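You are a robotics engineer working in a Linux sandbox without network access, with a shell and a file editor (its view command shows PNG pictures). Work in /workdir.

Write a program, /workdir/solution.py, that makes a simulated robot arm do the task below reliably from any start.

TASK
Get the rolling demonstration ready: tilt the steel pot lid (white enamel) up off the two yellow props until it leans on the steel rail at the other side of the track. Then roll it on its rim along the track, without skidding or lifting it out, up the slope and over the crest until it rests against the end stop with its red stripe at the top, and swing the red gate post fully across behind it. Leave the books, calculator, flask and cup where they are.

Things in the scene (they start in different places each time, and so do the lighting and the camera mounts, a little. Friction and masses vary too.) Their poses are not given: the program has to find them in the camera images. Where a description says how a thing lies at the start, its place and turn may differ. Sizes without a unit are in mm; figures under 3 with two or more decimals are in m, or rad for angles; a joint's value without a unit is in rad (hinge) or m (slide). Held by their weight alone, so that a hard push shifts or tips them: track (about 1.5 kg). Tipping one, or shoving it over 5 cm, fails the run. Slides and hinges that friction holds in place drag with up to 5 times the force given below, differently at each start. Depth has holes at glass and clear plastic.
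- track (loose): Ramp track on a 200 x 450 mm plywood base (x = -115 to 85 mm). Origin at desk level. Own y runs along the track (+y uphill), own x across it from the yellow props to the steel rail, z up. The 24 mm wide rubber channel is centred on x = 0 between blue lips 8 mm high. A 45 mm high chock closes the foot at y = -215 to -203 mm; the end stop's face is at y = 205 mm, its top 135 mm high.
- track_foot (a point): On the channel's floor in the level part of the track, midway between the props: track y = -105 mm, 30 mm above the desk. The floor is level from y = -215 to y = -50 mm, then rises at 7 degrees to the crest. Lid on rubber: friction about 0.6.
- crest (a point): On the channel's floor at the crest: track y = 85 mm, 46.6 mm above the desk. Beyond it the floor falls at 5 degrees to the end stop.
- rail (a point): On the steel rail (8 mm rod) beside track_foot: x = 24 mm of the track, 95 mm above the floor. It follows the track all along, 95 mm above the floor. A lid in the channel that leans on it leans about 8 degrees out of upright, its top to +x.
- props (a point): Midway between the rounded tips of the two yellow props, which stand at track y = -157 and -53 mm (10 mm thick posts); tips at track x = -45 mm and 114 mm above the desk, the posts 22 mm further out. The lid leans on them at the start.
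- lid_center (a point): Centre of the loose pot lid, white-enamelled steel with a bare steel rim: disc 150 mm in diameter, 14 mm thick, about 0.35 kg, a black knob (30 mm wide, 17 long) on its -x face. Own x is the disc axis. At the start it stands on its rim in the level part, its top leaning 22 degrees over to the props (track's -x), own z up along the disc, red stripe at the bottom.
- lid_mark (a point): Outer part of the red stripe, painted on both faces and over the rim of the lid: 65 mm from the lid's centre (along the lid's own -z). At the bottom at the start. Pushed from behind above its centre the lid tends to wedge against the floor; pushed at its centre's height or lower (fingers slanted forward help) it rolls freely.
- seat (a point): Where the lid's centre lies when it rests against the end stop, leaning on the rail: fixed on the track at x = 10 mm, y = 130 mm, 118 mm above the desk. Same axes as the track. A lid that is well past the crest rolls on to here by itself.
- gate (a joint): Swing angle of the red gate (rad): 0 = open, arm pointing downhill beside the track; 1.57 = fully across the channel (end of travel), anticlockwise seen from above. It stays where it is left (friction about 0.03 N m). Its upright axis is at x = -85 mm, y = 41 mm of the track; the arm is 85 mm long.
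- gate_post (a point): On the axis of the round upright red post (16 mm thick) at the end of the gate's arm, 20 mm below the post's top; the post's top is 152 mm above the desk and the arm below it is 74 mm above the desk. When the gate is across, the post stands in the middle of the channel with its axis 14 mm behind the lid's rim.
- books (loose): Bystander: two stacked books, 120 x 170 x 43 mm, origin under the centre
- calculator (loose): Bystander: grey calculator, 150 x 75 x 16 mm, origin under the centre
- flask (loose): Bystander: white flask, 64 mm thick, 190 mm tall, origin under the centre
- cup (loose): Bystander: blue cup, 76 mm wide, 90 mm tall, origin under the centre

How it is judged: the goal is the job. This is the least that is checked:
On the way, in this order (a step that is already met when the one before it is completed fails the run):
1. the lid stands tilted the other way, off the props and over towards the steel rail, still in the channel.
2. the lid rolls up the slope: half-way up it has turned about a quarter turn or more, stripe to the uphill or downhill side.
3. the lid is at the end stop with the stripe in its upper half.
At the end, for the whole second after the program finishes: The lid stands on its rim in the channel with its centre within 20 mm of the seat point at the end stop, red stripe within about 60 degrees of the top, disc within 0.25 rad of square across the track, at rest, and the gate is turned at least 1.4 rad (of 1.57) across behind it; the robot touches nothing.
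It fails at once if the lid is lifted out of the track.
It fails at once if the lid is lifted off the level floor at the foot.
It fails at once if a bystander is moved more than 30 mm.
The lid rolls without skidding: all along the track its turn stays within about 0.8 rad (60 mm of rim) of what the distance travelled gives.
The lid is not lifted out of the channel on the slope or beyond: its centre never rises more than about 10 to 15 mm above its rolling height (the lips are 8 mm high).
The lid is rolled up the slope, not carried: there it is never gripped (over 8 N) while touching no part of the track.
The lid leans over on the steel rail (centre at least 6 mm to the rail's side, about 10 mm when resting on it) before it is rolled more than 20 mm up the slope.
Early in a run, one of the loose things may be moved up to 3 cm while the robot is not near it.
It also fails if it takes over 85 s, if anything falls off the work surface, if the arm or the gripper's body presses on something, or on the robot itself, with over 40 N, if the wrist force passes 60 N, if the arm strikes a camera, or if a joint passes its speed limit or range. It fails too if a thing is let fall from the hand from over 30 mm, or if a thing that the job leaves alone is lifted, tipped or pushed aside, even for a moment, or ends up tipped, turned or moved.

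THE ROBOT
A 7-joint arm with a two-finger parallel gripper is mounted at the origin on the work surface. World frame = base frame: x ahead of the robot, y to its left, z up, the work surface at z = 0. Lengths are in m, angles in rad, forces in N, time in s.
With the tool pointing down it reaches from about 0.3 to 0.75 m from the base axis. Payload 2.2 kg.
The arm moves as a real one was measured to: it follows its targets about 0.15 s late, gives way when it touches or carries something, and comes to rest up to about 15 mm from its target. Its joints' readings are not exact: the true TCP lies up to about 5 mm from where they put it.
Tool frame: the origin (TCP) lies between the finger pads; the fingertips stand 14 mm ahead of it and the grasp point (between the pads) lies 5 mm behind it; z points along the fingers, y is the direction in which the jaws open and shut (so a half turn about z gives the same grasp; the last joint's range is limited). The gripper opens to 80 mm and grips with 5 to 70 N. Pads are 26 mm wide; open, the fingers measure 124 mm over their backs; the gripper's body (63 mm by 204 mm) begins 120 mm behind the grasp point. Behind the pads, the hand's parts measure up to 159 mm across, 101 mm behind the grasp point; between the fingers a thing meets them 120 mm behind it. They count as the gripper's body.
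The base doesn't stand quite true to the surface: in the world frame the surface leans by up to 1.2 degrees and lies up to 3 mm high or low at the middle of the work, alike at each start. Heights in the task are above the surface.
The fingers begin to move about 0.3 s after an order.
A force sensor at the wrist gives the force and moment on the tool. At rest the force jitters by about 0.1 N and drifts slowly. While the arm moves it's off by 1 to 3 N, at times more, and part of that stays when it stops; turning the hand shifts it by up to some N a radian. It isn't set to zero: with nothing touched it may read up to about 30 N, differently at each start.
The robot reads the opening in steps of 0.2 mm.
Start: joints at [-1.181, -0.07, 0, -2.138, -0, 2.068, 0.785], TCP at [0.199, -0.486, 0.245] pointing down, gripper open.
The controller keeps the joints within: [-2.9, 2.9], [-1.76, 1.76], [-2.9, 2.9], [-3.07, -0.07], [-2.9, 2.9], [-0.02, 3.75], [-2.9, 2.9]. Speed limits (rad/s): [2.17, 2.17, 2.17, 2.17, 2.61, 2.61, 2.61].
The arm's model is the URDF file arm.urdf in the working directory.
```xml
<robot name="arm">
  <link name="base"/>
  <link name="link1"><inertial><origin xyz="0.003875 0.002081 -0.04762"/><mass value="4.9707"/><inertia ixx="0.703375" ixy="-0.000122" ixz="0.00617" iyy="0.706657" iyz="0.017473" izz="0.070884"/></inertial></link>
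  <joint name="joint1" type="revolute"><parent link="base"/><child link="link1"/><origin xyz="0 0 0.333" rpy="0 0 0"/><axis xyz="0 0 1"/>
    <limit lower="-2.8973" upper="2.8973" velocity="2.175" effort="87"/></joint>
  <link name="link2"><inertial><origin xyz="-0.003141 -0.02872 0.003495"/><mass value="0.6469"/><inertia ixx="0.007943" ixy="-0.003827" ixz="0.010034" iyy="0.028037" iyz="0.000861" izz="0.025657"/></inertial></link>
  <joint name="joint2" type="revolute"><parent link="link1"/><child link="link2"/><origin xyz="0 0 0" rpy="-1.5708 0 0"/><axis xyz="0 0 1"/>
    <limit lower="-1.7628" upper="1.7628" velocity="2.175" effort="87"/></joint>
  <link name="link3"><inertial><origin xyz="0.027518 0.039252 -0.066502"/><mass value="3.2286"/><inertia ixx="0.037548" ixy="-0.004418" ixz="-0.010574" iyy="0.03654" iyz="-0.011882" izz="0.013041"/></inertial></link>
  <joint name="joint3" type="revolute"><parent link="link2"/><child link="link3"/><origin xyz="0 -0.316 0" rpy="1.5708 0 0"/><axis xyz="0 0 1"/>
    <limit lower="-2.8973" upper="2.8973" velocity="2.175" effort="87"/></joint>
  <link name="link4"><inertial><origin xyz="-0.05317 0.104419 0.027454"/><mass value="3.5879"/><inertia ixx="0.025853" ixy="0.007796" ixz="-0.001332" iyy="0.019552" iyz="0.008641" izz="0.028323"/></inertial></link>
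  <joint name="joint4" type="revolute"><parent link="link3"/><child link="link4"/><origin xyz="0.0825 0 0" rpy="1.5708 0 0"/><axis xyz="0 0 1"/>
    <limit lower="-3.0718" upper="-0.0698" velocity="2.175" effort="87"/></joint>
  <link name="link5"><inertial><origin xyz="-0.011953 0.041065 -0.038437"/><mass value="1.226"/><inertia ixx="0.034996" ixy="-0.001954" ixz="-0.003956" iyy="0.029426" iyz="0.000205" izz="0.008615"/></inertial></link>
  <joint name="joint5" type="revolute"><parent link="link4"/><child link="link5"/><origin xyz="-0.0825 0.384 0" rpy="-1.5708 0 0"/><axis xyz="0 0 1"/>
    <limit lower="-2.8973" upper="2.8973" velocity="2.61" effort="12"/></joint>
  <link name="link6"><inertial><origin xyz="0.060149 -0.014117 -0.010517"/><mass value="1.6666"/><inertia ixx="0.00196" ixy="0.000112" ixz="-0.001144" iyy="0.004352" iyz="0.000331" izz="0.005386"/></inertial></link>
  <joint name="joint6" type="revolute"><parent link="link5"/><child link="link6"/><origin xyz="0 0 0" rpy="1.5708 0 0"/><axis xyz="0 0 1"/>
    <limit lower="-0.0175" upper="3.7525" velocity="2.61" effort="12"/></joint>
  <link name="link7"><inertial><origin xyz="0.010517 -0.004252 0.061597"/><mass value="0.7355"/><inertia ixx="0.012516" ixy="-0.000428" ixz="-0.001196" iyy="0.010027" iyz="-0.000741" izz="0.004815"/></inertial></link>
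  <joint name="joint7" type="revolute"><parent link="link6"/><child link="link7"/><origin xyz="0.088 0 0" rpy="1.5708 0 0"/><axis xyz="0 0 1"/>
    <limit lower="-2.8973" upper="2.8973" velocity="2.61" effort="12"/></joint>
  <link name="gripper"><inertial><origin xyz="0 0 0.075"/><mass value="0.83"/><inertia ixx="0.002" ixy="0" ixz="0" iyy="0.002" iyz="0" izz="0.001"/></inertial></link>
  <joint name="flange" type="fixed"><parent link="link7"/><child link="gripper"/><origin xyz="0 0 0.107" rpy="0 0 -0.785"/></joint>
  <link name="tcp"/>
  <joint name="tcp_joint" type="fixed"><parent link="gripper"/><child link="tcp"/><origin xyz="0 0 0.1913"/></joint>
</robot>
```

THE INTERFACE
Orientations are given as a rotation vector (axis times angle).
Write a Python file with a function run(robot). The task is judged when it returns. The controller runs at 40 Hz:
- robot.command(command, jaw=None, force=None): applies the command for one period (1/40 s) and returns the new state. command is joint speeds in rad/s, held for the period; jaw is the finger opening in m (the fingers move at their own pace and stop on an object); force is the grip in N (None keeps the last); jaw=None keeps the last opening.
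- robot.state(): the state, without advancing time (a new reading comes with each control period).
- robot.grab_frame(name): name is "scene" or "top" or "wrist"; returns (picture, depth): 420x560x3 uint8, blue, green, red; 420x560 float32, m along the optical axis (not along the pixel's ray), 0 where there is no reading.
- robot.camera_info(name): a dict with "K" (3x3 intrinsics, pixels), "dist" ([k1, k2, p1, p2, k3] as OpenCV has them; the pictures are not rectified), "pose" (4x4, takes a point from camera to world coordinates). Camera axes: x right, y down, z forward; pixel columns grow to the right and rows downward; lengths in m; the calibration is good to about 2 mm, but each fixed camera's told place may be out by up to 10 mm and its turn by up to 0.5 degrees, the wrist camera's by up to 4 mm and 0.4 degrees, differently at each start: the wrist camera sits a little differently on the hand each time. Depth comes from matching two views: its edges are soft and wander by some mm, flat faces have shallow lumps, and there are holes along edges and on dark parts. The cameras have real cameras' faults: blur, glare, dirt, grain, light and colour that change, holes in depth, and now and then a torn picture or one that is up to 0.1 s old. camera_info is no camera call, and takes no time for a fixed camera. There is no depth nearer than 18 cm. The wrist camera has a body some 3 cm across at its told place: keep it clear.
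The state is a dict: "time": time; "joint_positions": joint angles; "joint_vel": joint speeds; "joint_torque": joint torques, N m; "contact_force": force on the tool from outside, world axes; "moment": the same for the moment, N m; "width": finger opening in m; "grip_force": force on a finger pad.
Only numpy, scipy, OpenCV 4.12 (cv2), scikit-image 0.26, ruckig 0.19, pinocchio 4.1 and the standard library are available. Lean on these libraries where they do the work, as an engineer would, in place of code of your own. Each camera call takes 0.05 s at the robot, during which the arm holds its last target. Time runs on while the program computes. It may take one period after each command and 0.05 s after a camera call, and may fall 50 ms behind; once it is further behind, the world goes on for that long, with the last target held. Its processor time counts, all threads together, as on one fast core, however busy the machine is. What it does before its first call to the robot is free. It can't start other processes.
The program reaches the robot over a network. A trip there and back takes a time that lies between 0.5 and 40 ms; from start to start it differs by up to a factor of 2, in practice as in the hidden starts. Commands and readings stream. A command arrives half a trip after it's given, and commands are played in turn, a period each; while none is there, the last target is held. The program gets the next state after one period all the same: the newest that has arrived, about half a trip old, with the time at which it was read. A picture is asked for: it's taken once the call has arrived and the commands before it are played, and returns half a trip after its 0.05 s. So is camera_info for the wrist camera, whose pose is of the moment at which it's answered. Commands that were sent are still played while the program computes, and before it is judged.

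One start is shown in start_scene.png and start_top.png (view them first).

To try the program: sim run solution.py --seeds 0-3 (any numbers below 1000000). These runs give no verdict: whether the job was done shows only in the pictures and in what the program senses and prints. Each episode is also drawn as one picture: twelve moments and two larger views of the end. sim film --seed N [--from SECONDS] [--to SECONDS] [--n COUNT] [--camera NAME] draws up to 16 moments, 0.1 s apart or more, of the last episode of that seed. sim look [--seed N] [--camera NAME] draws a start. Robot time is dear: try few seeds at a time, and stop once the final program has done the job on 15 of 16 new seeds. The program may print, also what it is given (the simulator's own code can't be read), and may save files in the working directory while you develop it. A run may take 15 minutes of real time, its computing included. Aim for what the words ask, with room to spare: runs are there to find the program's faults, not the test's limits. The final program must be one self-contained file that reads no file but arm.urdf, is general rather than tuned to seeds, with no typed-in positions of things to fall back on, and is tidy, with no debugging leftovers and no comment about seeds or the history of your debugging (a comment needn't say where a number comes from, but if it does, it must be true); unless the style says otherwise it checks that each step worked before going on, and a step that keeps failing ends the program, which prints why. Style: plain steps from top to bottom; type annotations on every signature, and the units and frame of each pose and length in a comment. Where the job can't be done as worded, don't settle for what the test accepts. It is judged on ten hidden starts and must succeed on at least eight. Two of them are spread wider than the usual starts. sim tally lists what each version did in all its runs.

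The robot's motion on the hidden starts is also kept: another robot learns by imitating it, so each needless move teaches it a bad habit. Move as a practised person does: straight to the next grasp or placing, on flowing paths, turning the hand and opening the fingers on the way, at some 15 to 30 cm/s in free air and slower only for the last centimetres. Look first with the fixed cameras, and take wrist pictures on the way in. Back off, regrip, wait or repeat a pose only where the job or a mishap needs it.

View /workdir/start_scene.png

View /workdir/start_top.png

```bash
cd /workdir; ls -la; sim --help; sim run --help; sim look --help; sim film --help; nproc; python -V
```

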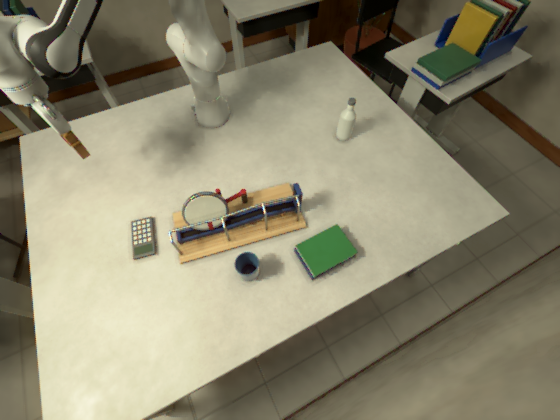

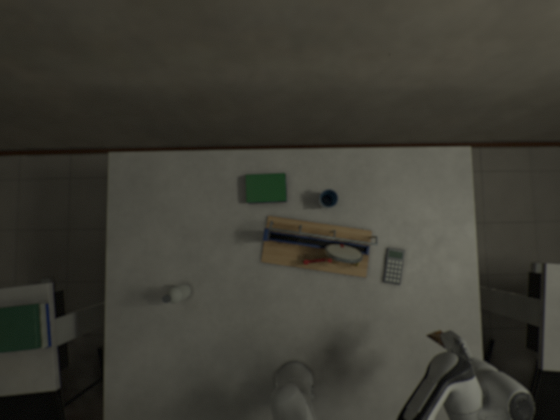

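```text
total 492
drwxr-xr-x  3 agent agent   4096 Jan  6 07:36 .
drwxr-xr-x 23 root  root    4096 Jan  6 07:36 ..
-rw-r--r--  1 agent agent   3568 Jan  1  1970 arm.urdf
drwxr-xr-x  2 agent agent   4096 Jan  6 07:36 pics
-rw-r--r--  1 agent agent 261919 Jan  1  1970 start_scene.png
-rw-r--r--  1 agent agent 222935 Jan  1  1970 start_top.png
usage: sim [-h] {run,look,film,tally} ...

positional arguments:
  {run,look,film,tally}

options:
  -h, --help            show this help message and exit
usage: sim run [-h] [--seeds SEEDS] [--film] program

positional arguments:
  program

options:
  -h, --help     show this help message and exit
  --seeds SEEDS
  --film
usage: sim look [-h] [--seed SEED] [--camera CAMERA]

options:
  -h, --help       show this help message and exit
  --seed SEED
  --camera CAMERA
usage: sim film [-h] [--seed SEED] [--from START] [--to STOP] [--n N]
                [--camera CAMERA]

options:
  -h, --help       show this help message and exit
  --seed SEED
  --from START
  --to STOP
  --n N
  --camera CAMERA
4
Python 3.13.15
```

```bash
cd /workdir; mkdir -p dev; cat > dev/probe0.py <<'E'
import numpy as np, pickle, time
def run(robot):
    d={}
    for n in ("scene","top","wrist"):
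        d[n]=(robot.grab_frame(n),robot.camera_info(n))
        print(n,d[n][1])
    d['state']=robot.state(); print(d['state'])
    pickle.dump(d,open(f'/workdir/dev/p0_{time.time():.0f}.pkl','wb'))
E
sim run dev/probe0.py --seeds 0; ls dev pics; sim look --seed 0 --camera wrist; sim look --seed 1; sim tally
```

```text
seed 0: ran (1.52 s)
  peaks (forces smoothed over 0.04 s; joint_speed as a share of its limit): {'wrist_N': 0.06, 'joint_speed': 0.0}
  printed:
    scene {'K': array([[288.98333333,   0.        , 279.5       ],
           [  0.        , 288.98333333, 209.5       ],
           [  0.        ,   0.        ,   1.        ]]), 'dist': array([-0.0033,  0.0014,  0.    ,  0.    ,  0.    ]), 'pose': array([[ 0.51930418,  0.74905254, -0.4113921 ,  1.02582177],
           [ 0.85458802, -0.4560608 ,  0.24837042, -0.20163079],
           [-0.00157732, -0.48055055, -0.87696561,  0.95783994],
           [ 0.        ,  0.        ,  0.        ,  1.        ]])}
    top {'K': array([[295.  ,   0.  , 283.75],
           [  0.  , 295.  , 225.75],
           [  0.  ,   0.  ,   1.  ]]), 'dist': array([-0.015,  0.   ,  0.   ,  0.   ,  0.   ]), 'pose': array([[-0.01028329, -0.99500961,  0.09924778,  0.52808051],
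           [-0.9998384 ,  0.00876782, -0.01569367,  0.04394559],
           [ 0.01474517, -0.09939312, -0.99493899,  1.24145126],
           [ 0.        ,  0.        ,  0.        ,  1.        ]])}
    wrist {'K': array([[342.04625,   0.     , 281.25   ],
           [  0.     , 341.6525 , 212.81625],
           [  0.     ,   0.     ,   1.     ]]), 'dist': array([-0.05466,  0.06127, -0.00058,  0.00097, -0.02018]), 'pose': array([[-9.24936175e-01, -3.64182643e-01, -1.08922335e-01,
             2.18628683e-01],
           [-3.80122007e-01,  8.86584154e-01,  2.63582619e-01,
            -5.69763499e-01],
           [ 5.76601674e-04,  2.85200876e-01, -9.58467594e-01,
             4.15559321e-01],
           [ 0.00000000e+00,  0.00000000e+00,  0.00000000e+00,
             1.00000000e+00]])}
    {'time': 0.2083, 'joint_positions': array([-1.18100062e+00, -7.06783378e-02,  1.26906965e-05, -2.14011329e+00,
           -1.81537886e-06,  2.06789971e+00,  7.85001135e-01]), 'joint_vel': array([ 0.00013756, -0.00020178, -0.00030047,  0.00035467,  0.00046018,
            0.00027433, -0.00019754]), 'joint_torque': array([ -0.1355133 , -28.35231647,  -0.22193829,  22.94310018,
             0.54643292,   2.48282712,   0.06429443]), 'contact_force': array([ 2.63047393,  4.87892005, -8.11203217]), 'moment': array([ 0.15994281, -0.0159078 ,  0.04944109]), 'grip_force': 0.0, 'width': 0.080445}
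1 run
dev:
p0_1799221026.pkl
probe0.py

pics:
picture: /workdir/pics/look_1.png
picture: /workdir/pics/look_2.png
version 1, dev/probe0.py: 1 runs, on seeds 0; peak wrist force 0 N, highest fall 0 mm, largest shift of a thing to be left alone 0 mm
The program as it stands hasn't run.
```

View /workdir/pics/look_1.png

View /workdir/pics/look_2.png

```bash
cd /workdir; cat > dev/v.py <<'E'
import pickle,glob,cv2,numpy as np
d=pickle.load(open(glob.glob('dev/p0_*')[0],'rb'))
rows=[]
for n,(x,y) in (('scene',(150,160)),('top',(230,180))):
    im,dp=d[n][0]; inf=d[n][1]
    v,u=np.mgrid[:420,:560]
    r=cv2.undistortPoints(np.stack([u,v],-1).reshape(-1,1,2).astype(float),inf['K'],inf['dist']).reshape(420,560,2)
    P=np.dstack([r*dp[...,None],dp])@inf['pose'][:3,:3].T+inf['pose'][:3,3]
    z=cv2.applyColorMap(np.clip((P[...,2]+.02)/.2*255,0,255).astype(np.uint8),cv2.COLORMAP_TURBO); z[dp==0]=0
    rows.append(np.hstack([cv2.resize(a[y:y+130,x:x+180],None,fx=5,fy=5,interpolation=cv2.INTER_CUBIC) for a in (im,z)]))
cv2.imwrite('dev/o.png',np.vstack(rows))
E
python dev/v.py
```

View /workdir/dev/o.png

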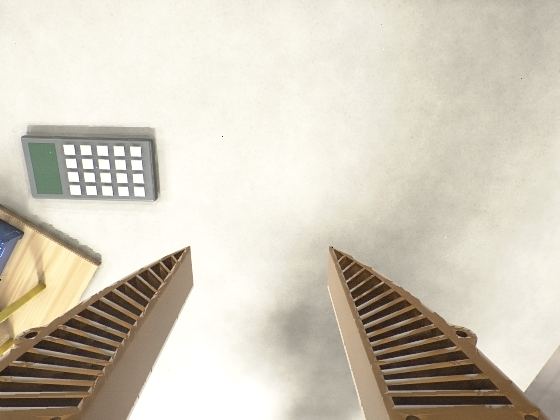

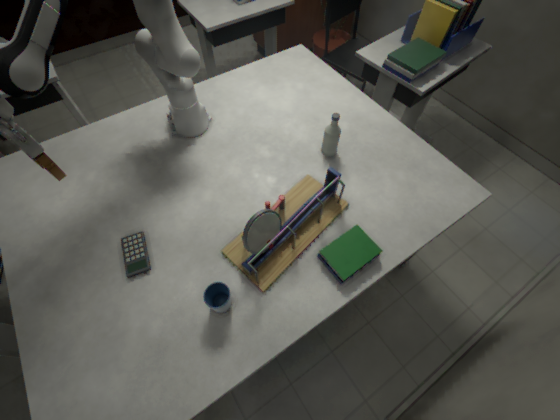

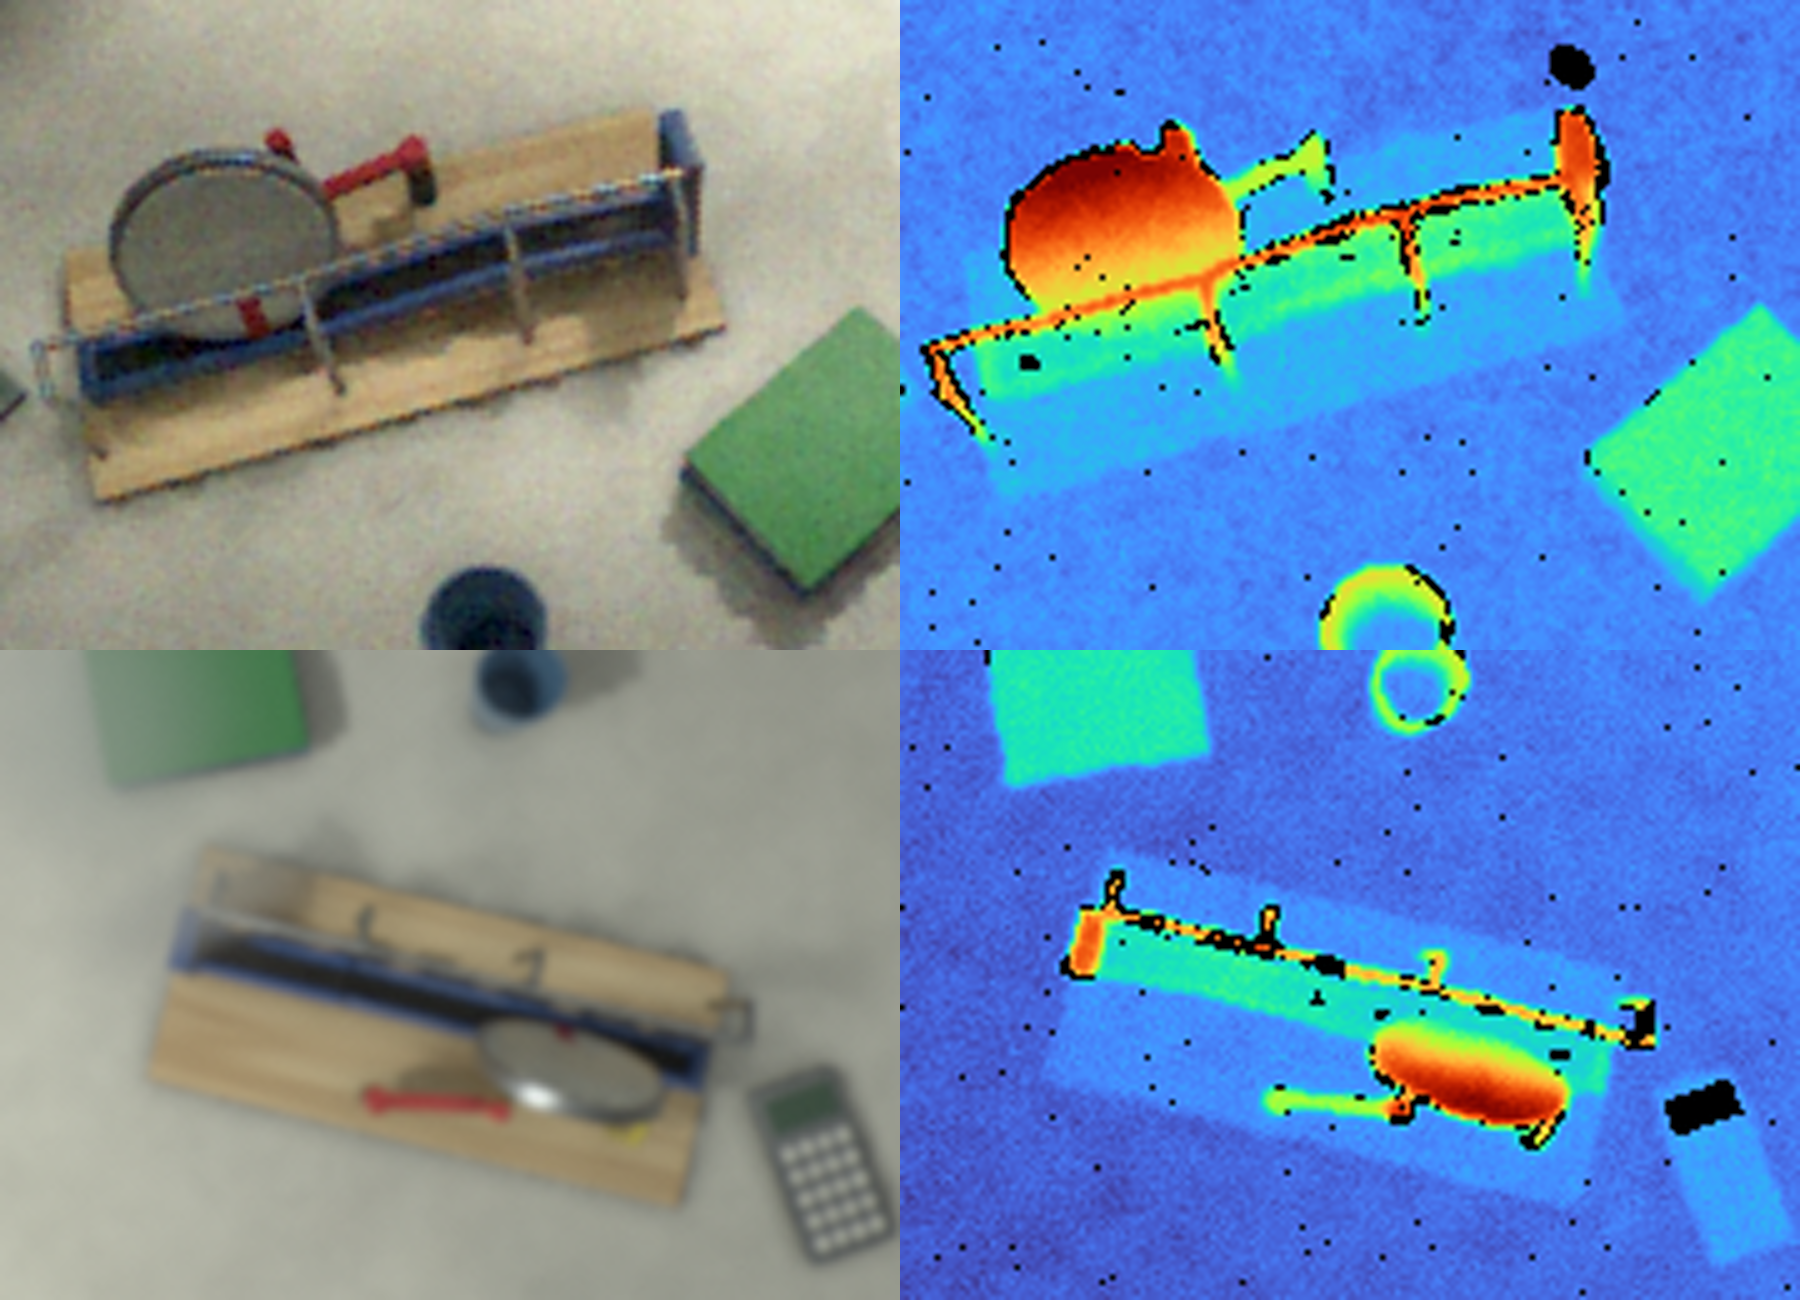

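```bash
cd /workdir; for s in $(seq 2 21); do sim look --seed $s --camera top; done > dev/l.txt; python - <<'E'
import cv2,numpy as np
fs=[l.split()[-1] for l in open('/workdir/dev/l.txt')]
ims=[cv2.imread(f)[110:420,90:490] for f in fs]
cv2.imwrite('/workdir/dev/o.png',np.vstack([np.hstack(ims[i:i+5]) for i in range(0,20,5)]))
w=cv2.imread('/workdir/pics/look_1.png'); cv2.imwrite('/workdir/dev/o2.png',cv2.resize(w[220:],None,fx=3,fy=3,interpolation=cv2.INTER_CUBIC))
E
```

View /workdir/dev/o.png

View /workdir/dev/o2.png

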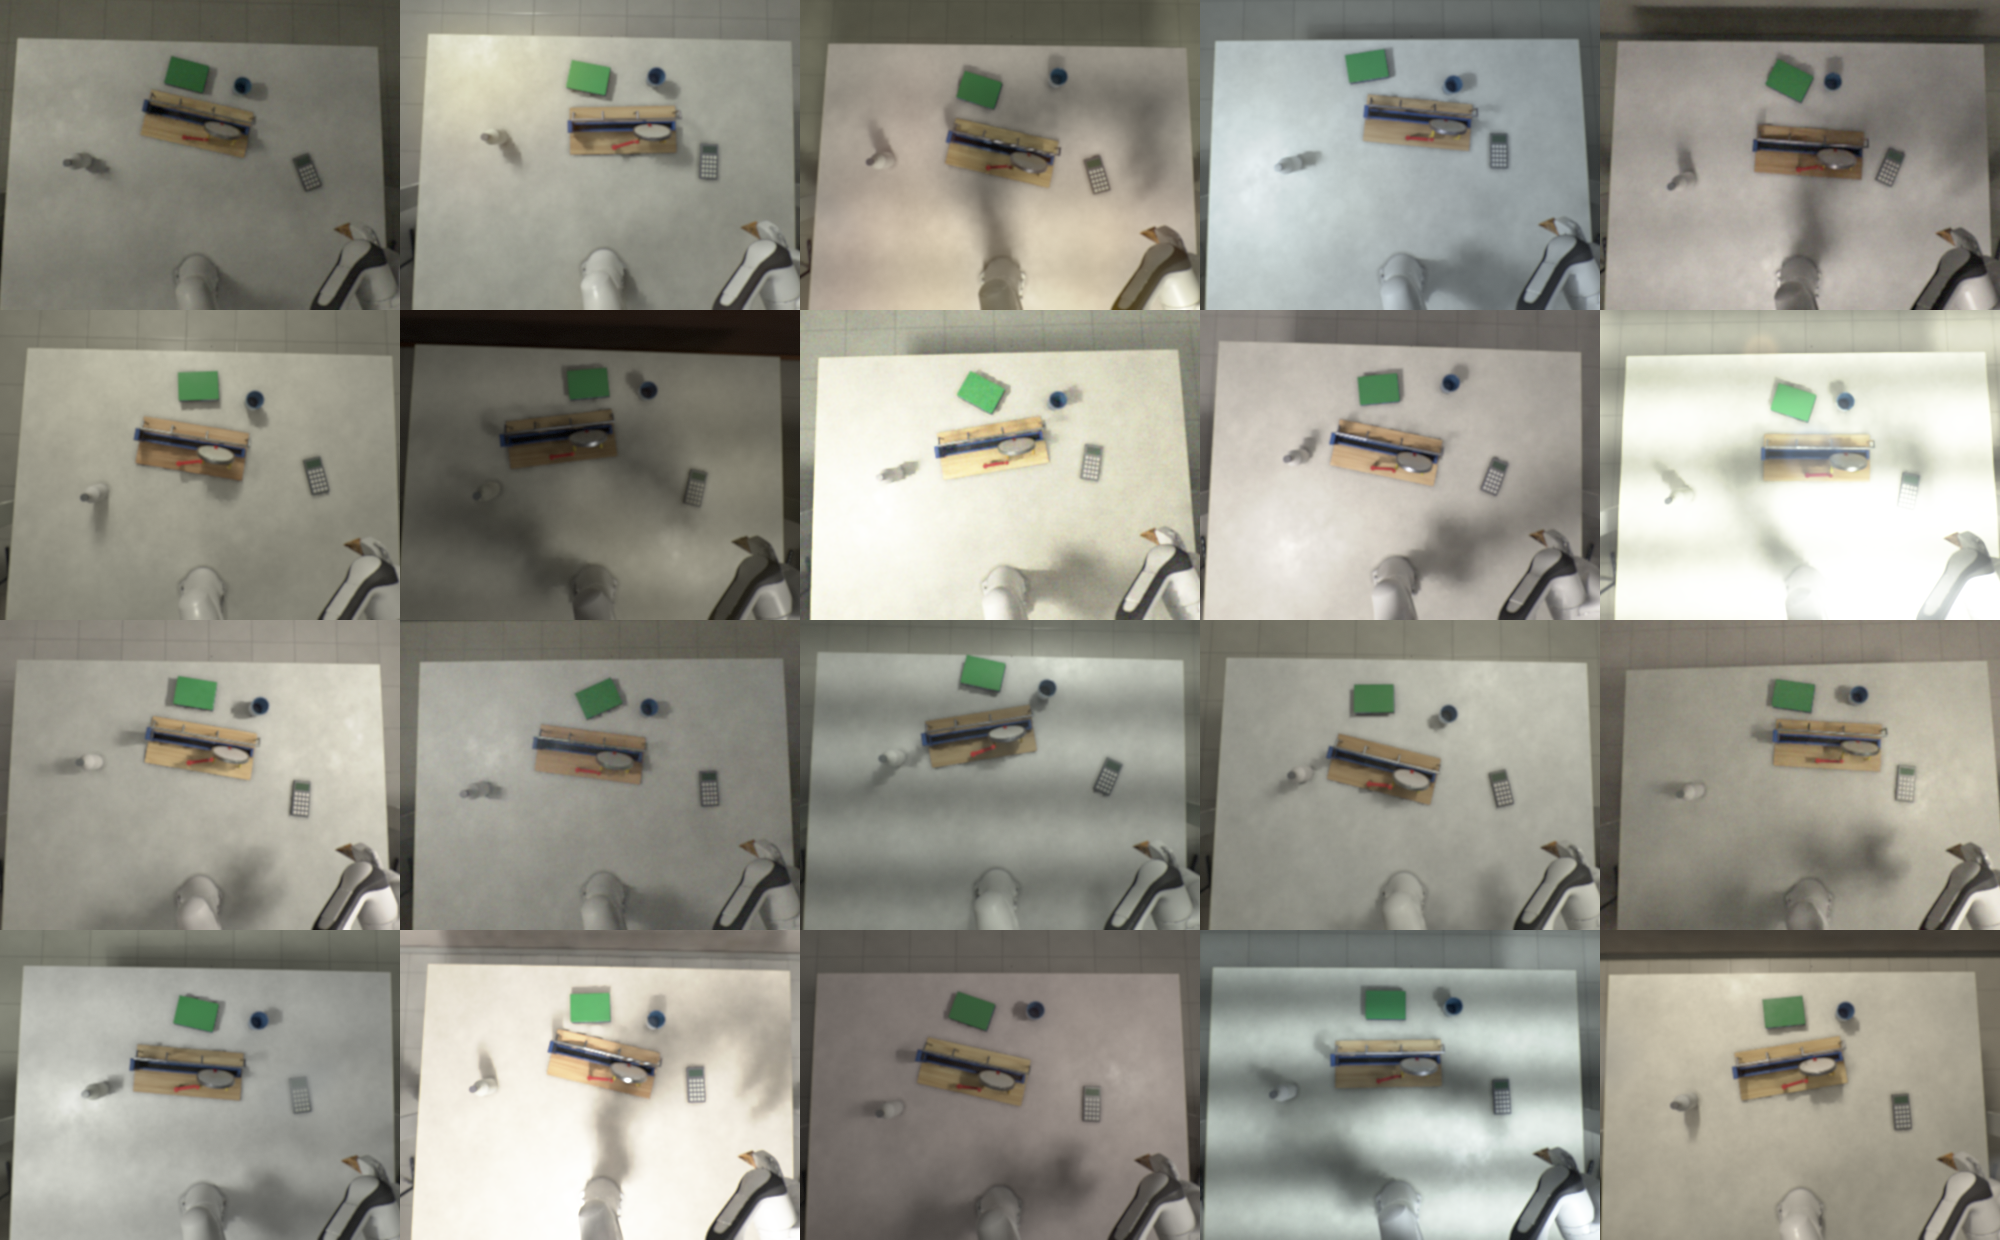

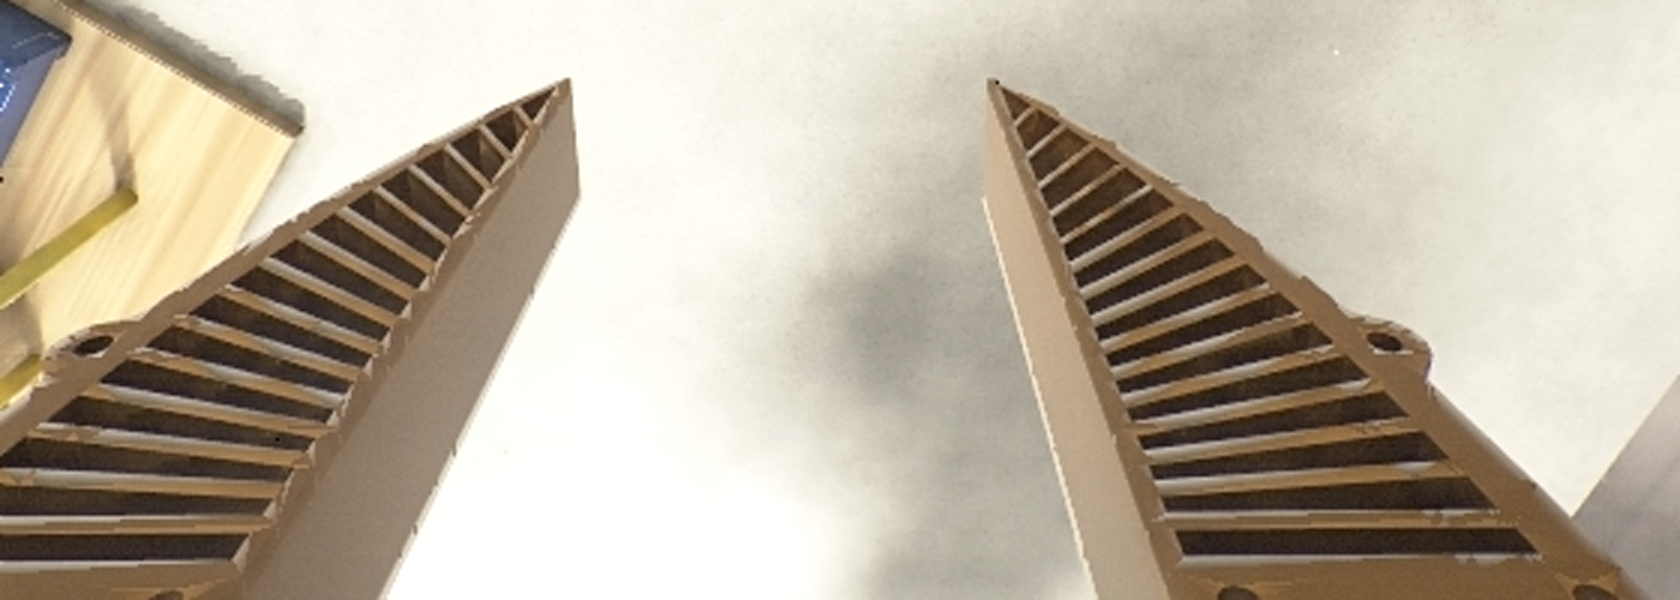

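```bash
cd /workdir; cat > dev/g.py <<'E'
import pickle,glob,cv2,numpy as np,pinocchio as pin
np.set_printoptions(precision=4,suppress=True)
d=pickle.load(open(glob.glob('dev/p0_*')[0],'rb'))
m=pin.buildModelFromUrdf('arm.urdf');da=m.createData()
pin.framesForwardKinematics(m,da,d['state']['joint_positions']);T=da.oMf[m.getFrameId('tcp')].homogeneous
(im,dp),inf=d['wrist'];C=np.linalg.inv(T)@inf['pose'];print(T,C,sep='\n')
def ray(u,v):
    r=cv2.undistortPoints(np.array([[[u,v]]],float),inf['K'],inf['dist']).ravel();return C[:3,:3]@np.r_[r,1]
for nm,(u,v),y in [('Ltop',(569,78),1),('Lbot',(580,197),1),('Rtop',(989,78),-1),('Rbot',(984,200),-1),('Lb',(385,598),1),('Rb',(1083,598),-1),('Rtb',(1168,598),-1)]:
    r=ray((u+.5)/3-.5,(v+.5)/3-.5+220);s=[(yy-C[1,3])/r[1] for yy in(.0402,-.0402)];s=max(s);print(nm,C[:3,3]+s*r)
for (u,v) in [(569,78),(989,78),(1060,115),(1150,175),(1250,250),(1340,315),(1430,395),(1520,490),(1620,590),(1168,598),(400,160),(200,280),(0,440)]:
    r=ray((u+.5)/3-.5,(v+.5)/3-.5+220);s=(.013-C[0,3])/r[0];print(u,v,C[:3,3]+s*r)
print(dp[240:275:2,325:350:2])
# lid in fixed cams
E
python dev/g.py
```

```text
[[ 0.38   -0.925  -0.0006  0.1992]
 [-0.925  -0.38    0.0014 -0.4849]
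 [-0.0015 -0.     -1.      0.2444]
 [ 0.      0.      0.      1.    ]]
[[ 0.0001 -0.9589 -0.2837  0.0856]
 [ 1.     -0.0001  0.0006  0.0143]
 [-0.0006 -0.2837  0.9589 -0.1713]
 [ 0.      0.      0.      1.    ]]
Ltop [ 0.0095 -0.0402  0.0171]
Lbot [-0.0171 -0.0402  0.0176]
Rtop [ 0.0167  0.0402 -0.0005]
Rbot [-0.0074  0.0402 -0.0011]
Lb [-0.0187 -0.0402 -0.0774]
Rb [-0.0101  0.0402 -0.085 ]
Rtb [ 0.015   0.0402 -0.1077]
569 78 [ 0.013  -0.0377  0.0085]
989 78 [0.013  0.0416 0.0086]
1060 115 [ 0.013   0.0516 -0.0085]
1150 175 [ 0.013   0.0608 -0.0309]
1250 250 [ 0.013   0.068  -0.0524]
1340 315 [ 0.013   0.0733 -0.0669]
1430 395 [ 0.013   0.0762 -0.0811]
1520 490 [ 0.013   0.0774 -0.0943]
1620 590 [ 0.013   0.0787 -0.105 ]
1168 598 [ 0.013   0.0409 -0.1058]
400 160 [ 0.013  -0.0556 -0.0261]
200 280 [ 0.013  -0.0671 -0.0598]
0 440 [ 0.013  -0.0699 -0.0879]
[[0.4378 0.4363 0.4375 0.4372 0.4372 0.4377 0.4367 0.4378 0.4375 0.4371
  0.4377 0.438  0.436 ]
 [0.4374 0.4385 0.439  0.4409 0.4382 0.4393 0.439  0.4392 0.437  0.4377
  0.4382 0.4377 0.4389]
 [0.439  0.4407 0.     0.4114 0.4362 0.44   0.4385 0.4387 0.4405 0.4395
  0.4403 0.4402 0.4395]
 [0.     0.     0.     0.     0.     0.4084 0.4348 0.4411 0.4419 0.4403
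  0.4417 0.4412 0.4414]
 [0.     0.     0.     0.1938 0.1954 0.     0.     0.4386 0.4413 0.4423
  0.4405 0.4424 0.4413]
 [0.     0.     0.     0.1923 0.1908 0.1937 0.     0.     0.     0.
  0.4408 0.4435 0.4406]
 [0.     0.     0.     0.1883 0.1891 0.1928 0.1898 0.19   0.1941 0.
  0.     0.4358 0.4424]
 [0.     0.     0.     0.     0.1869 0.     0.1903 0.1878 0.1874 0.1878
  0.1888 0.     0.    ]
 [0.     0.     0.     0.     0.1826 0.     0.1909 0.1884 0.1844 0.1827
  0.1834 0.1817 0.1839]
 [0.     0.     0.     0.     0.     0.1804 0.     0.     0.     0.1831
  0.1834 0.1816 0.1811]
 [0.     0.     0.     0.     0.     0.     0.     0.     0.     0.1827
  0.183  0.1825 0.1812]
 [0.     0.     0.     0.     0.     0.     0.     0.     0.     0.1818
  0.1841 0.1819 0.1813]
 [0.     0.     0.     0.     0.     0.     0.     0.     0.     0.1826
  0.     0.     0.    ]
 [0.     0.     0.     0.     0.     0.     0.     0.     0.     0.
  0.     0.     0.    ]
 [0.     0.     0.     0.     0.     0.     0.     0.     0.     0.
  0.     0.     0.    ]
 [0.     0.     0.     0.     0.     0.     0.     0.     0.     0.
  0.     0.     0.    ]
 [0.     0.     0.     0.     0.     0.     0.     0.     0.     0.
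  0.     0.     0.    ]
 [0.     0.     0.     0.     0.     0.     0.     0.     0.     0.
  0.     0.     0.    ]]
```

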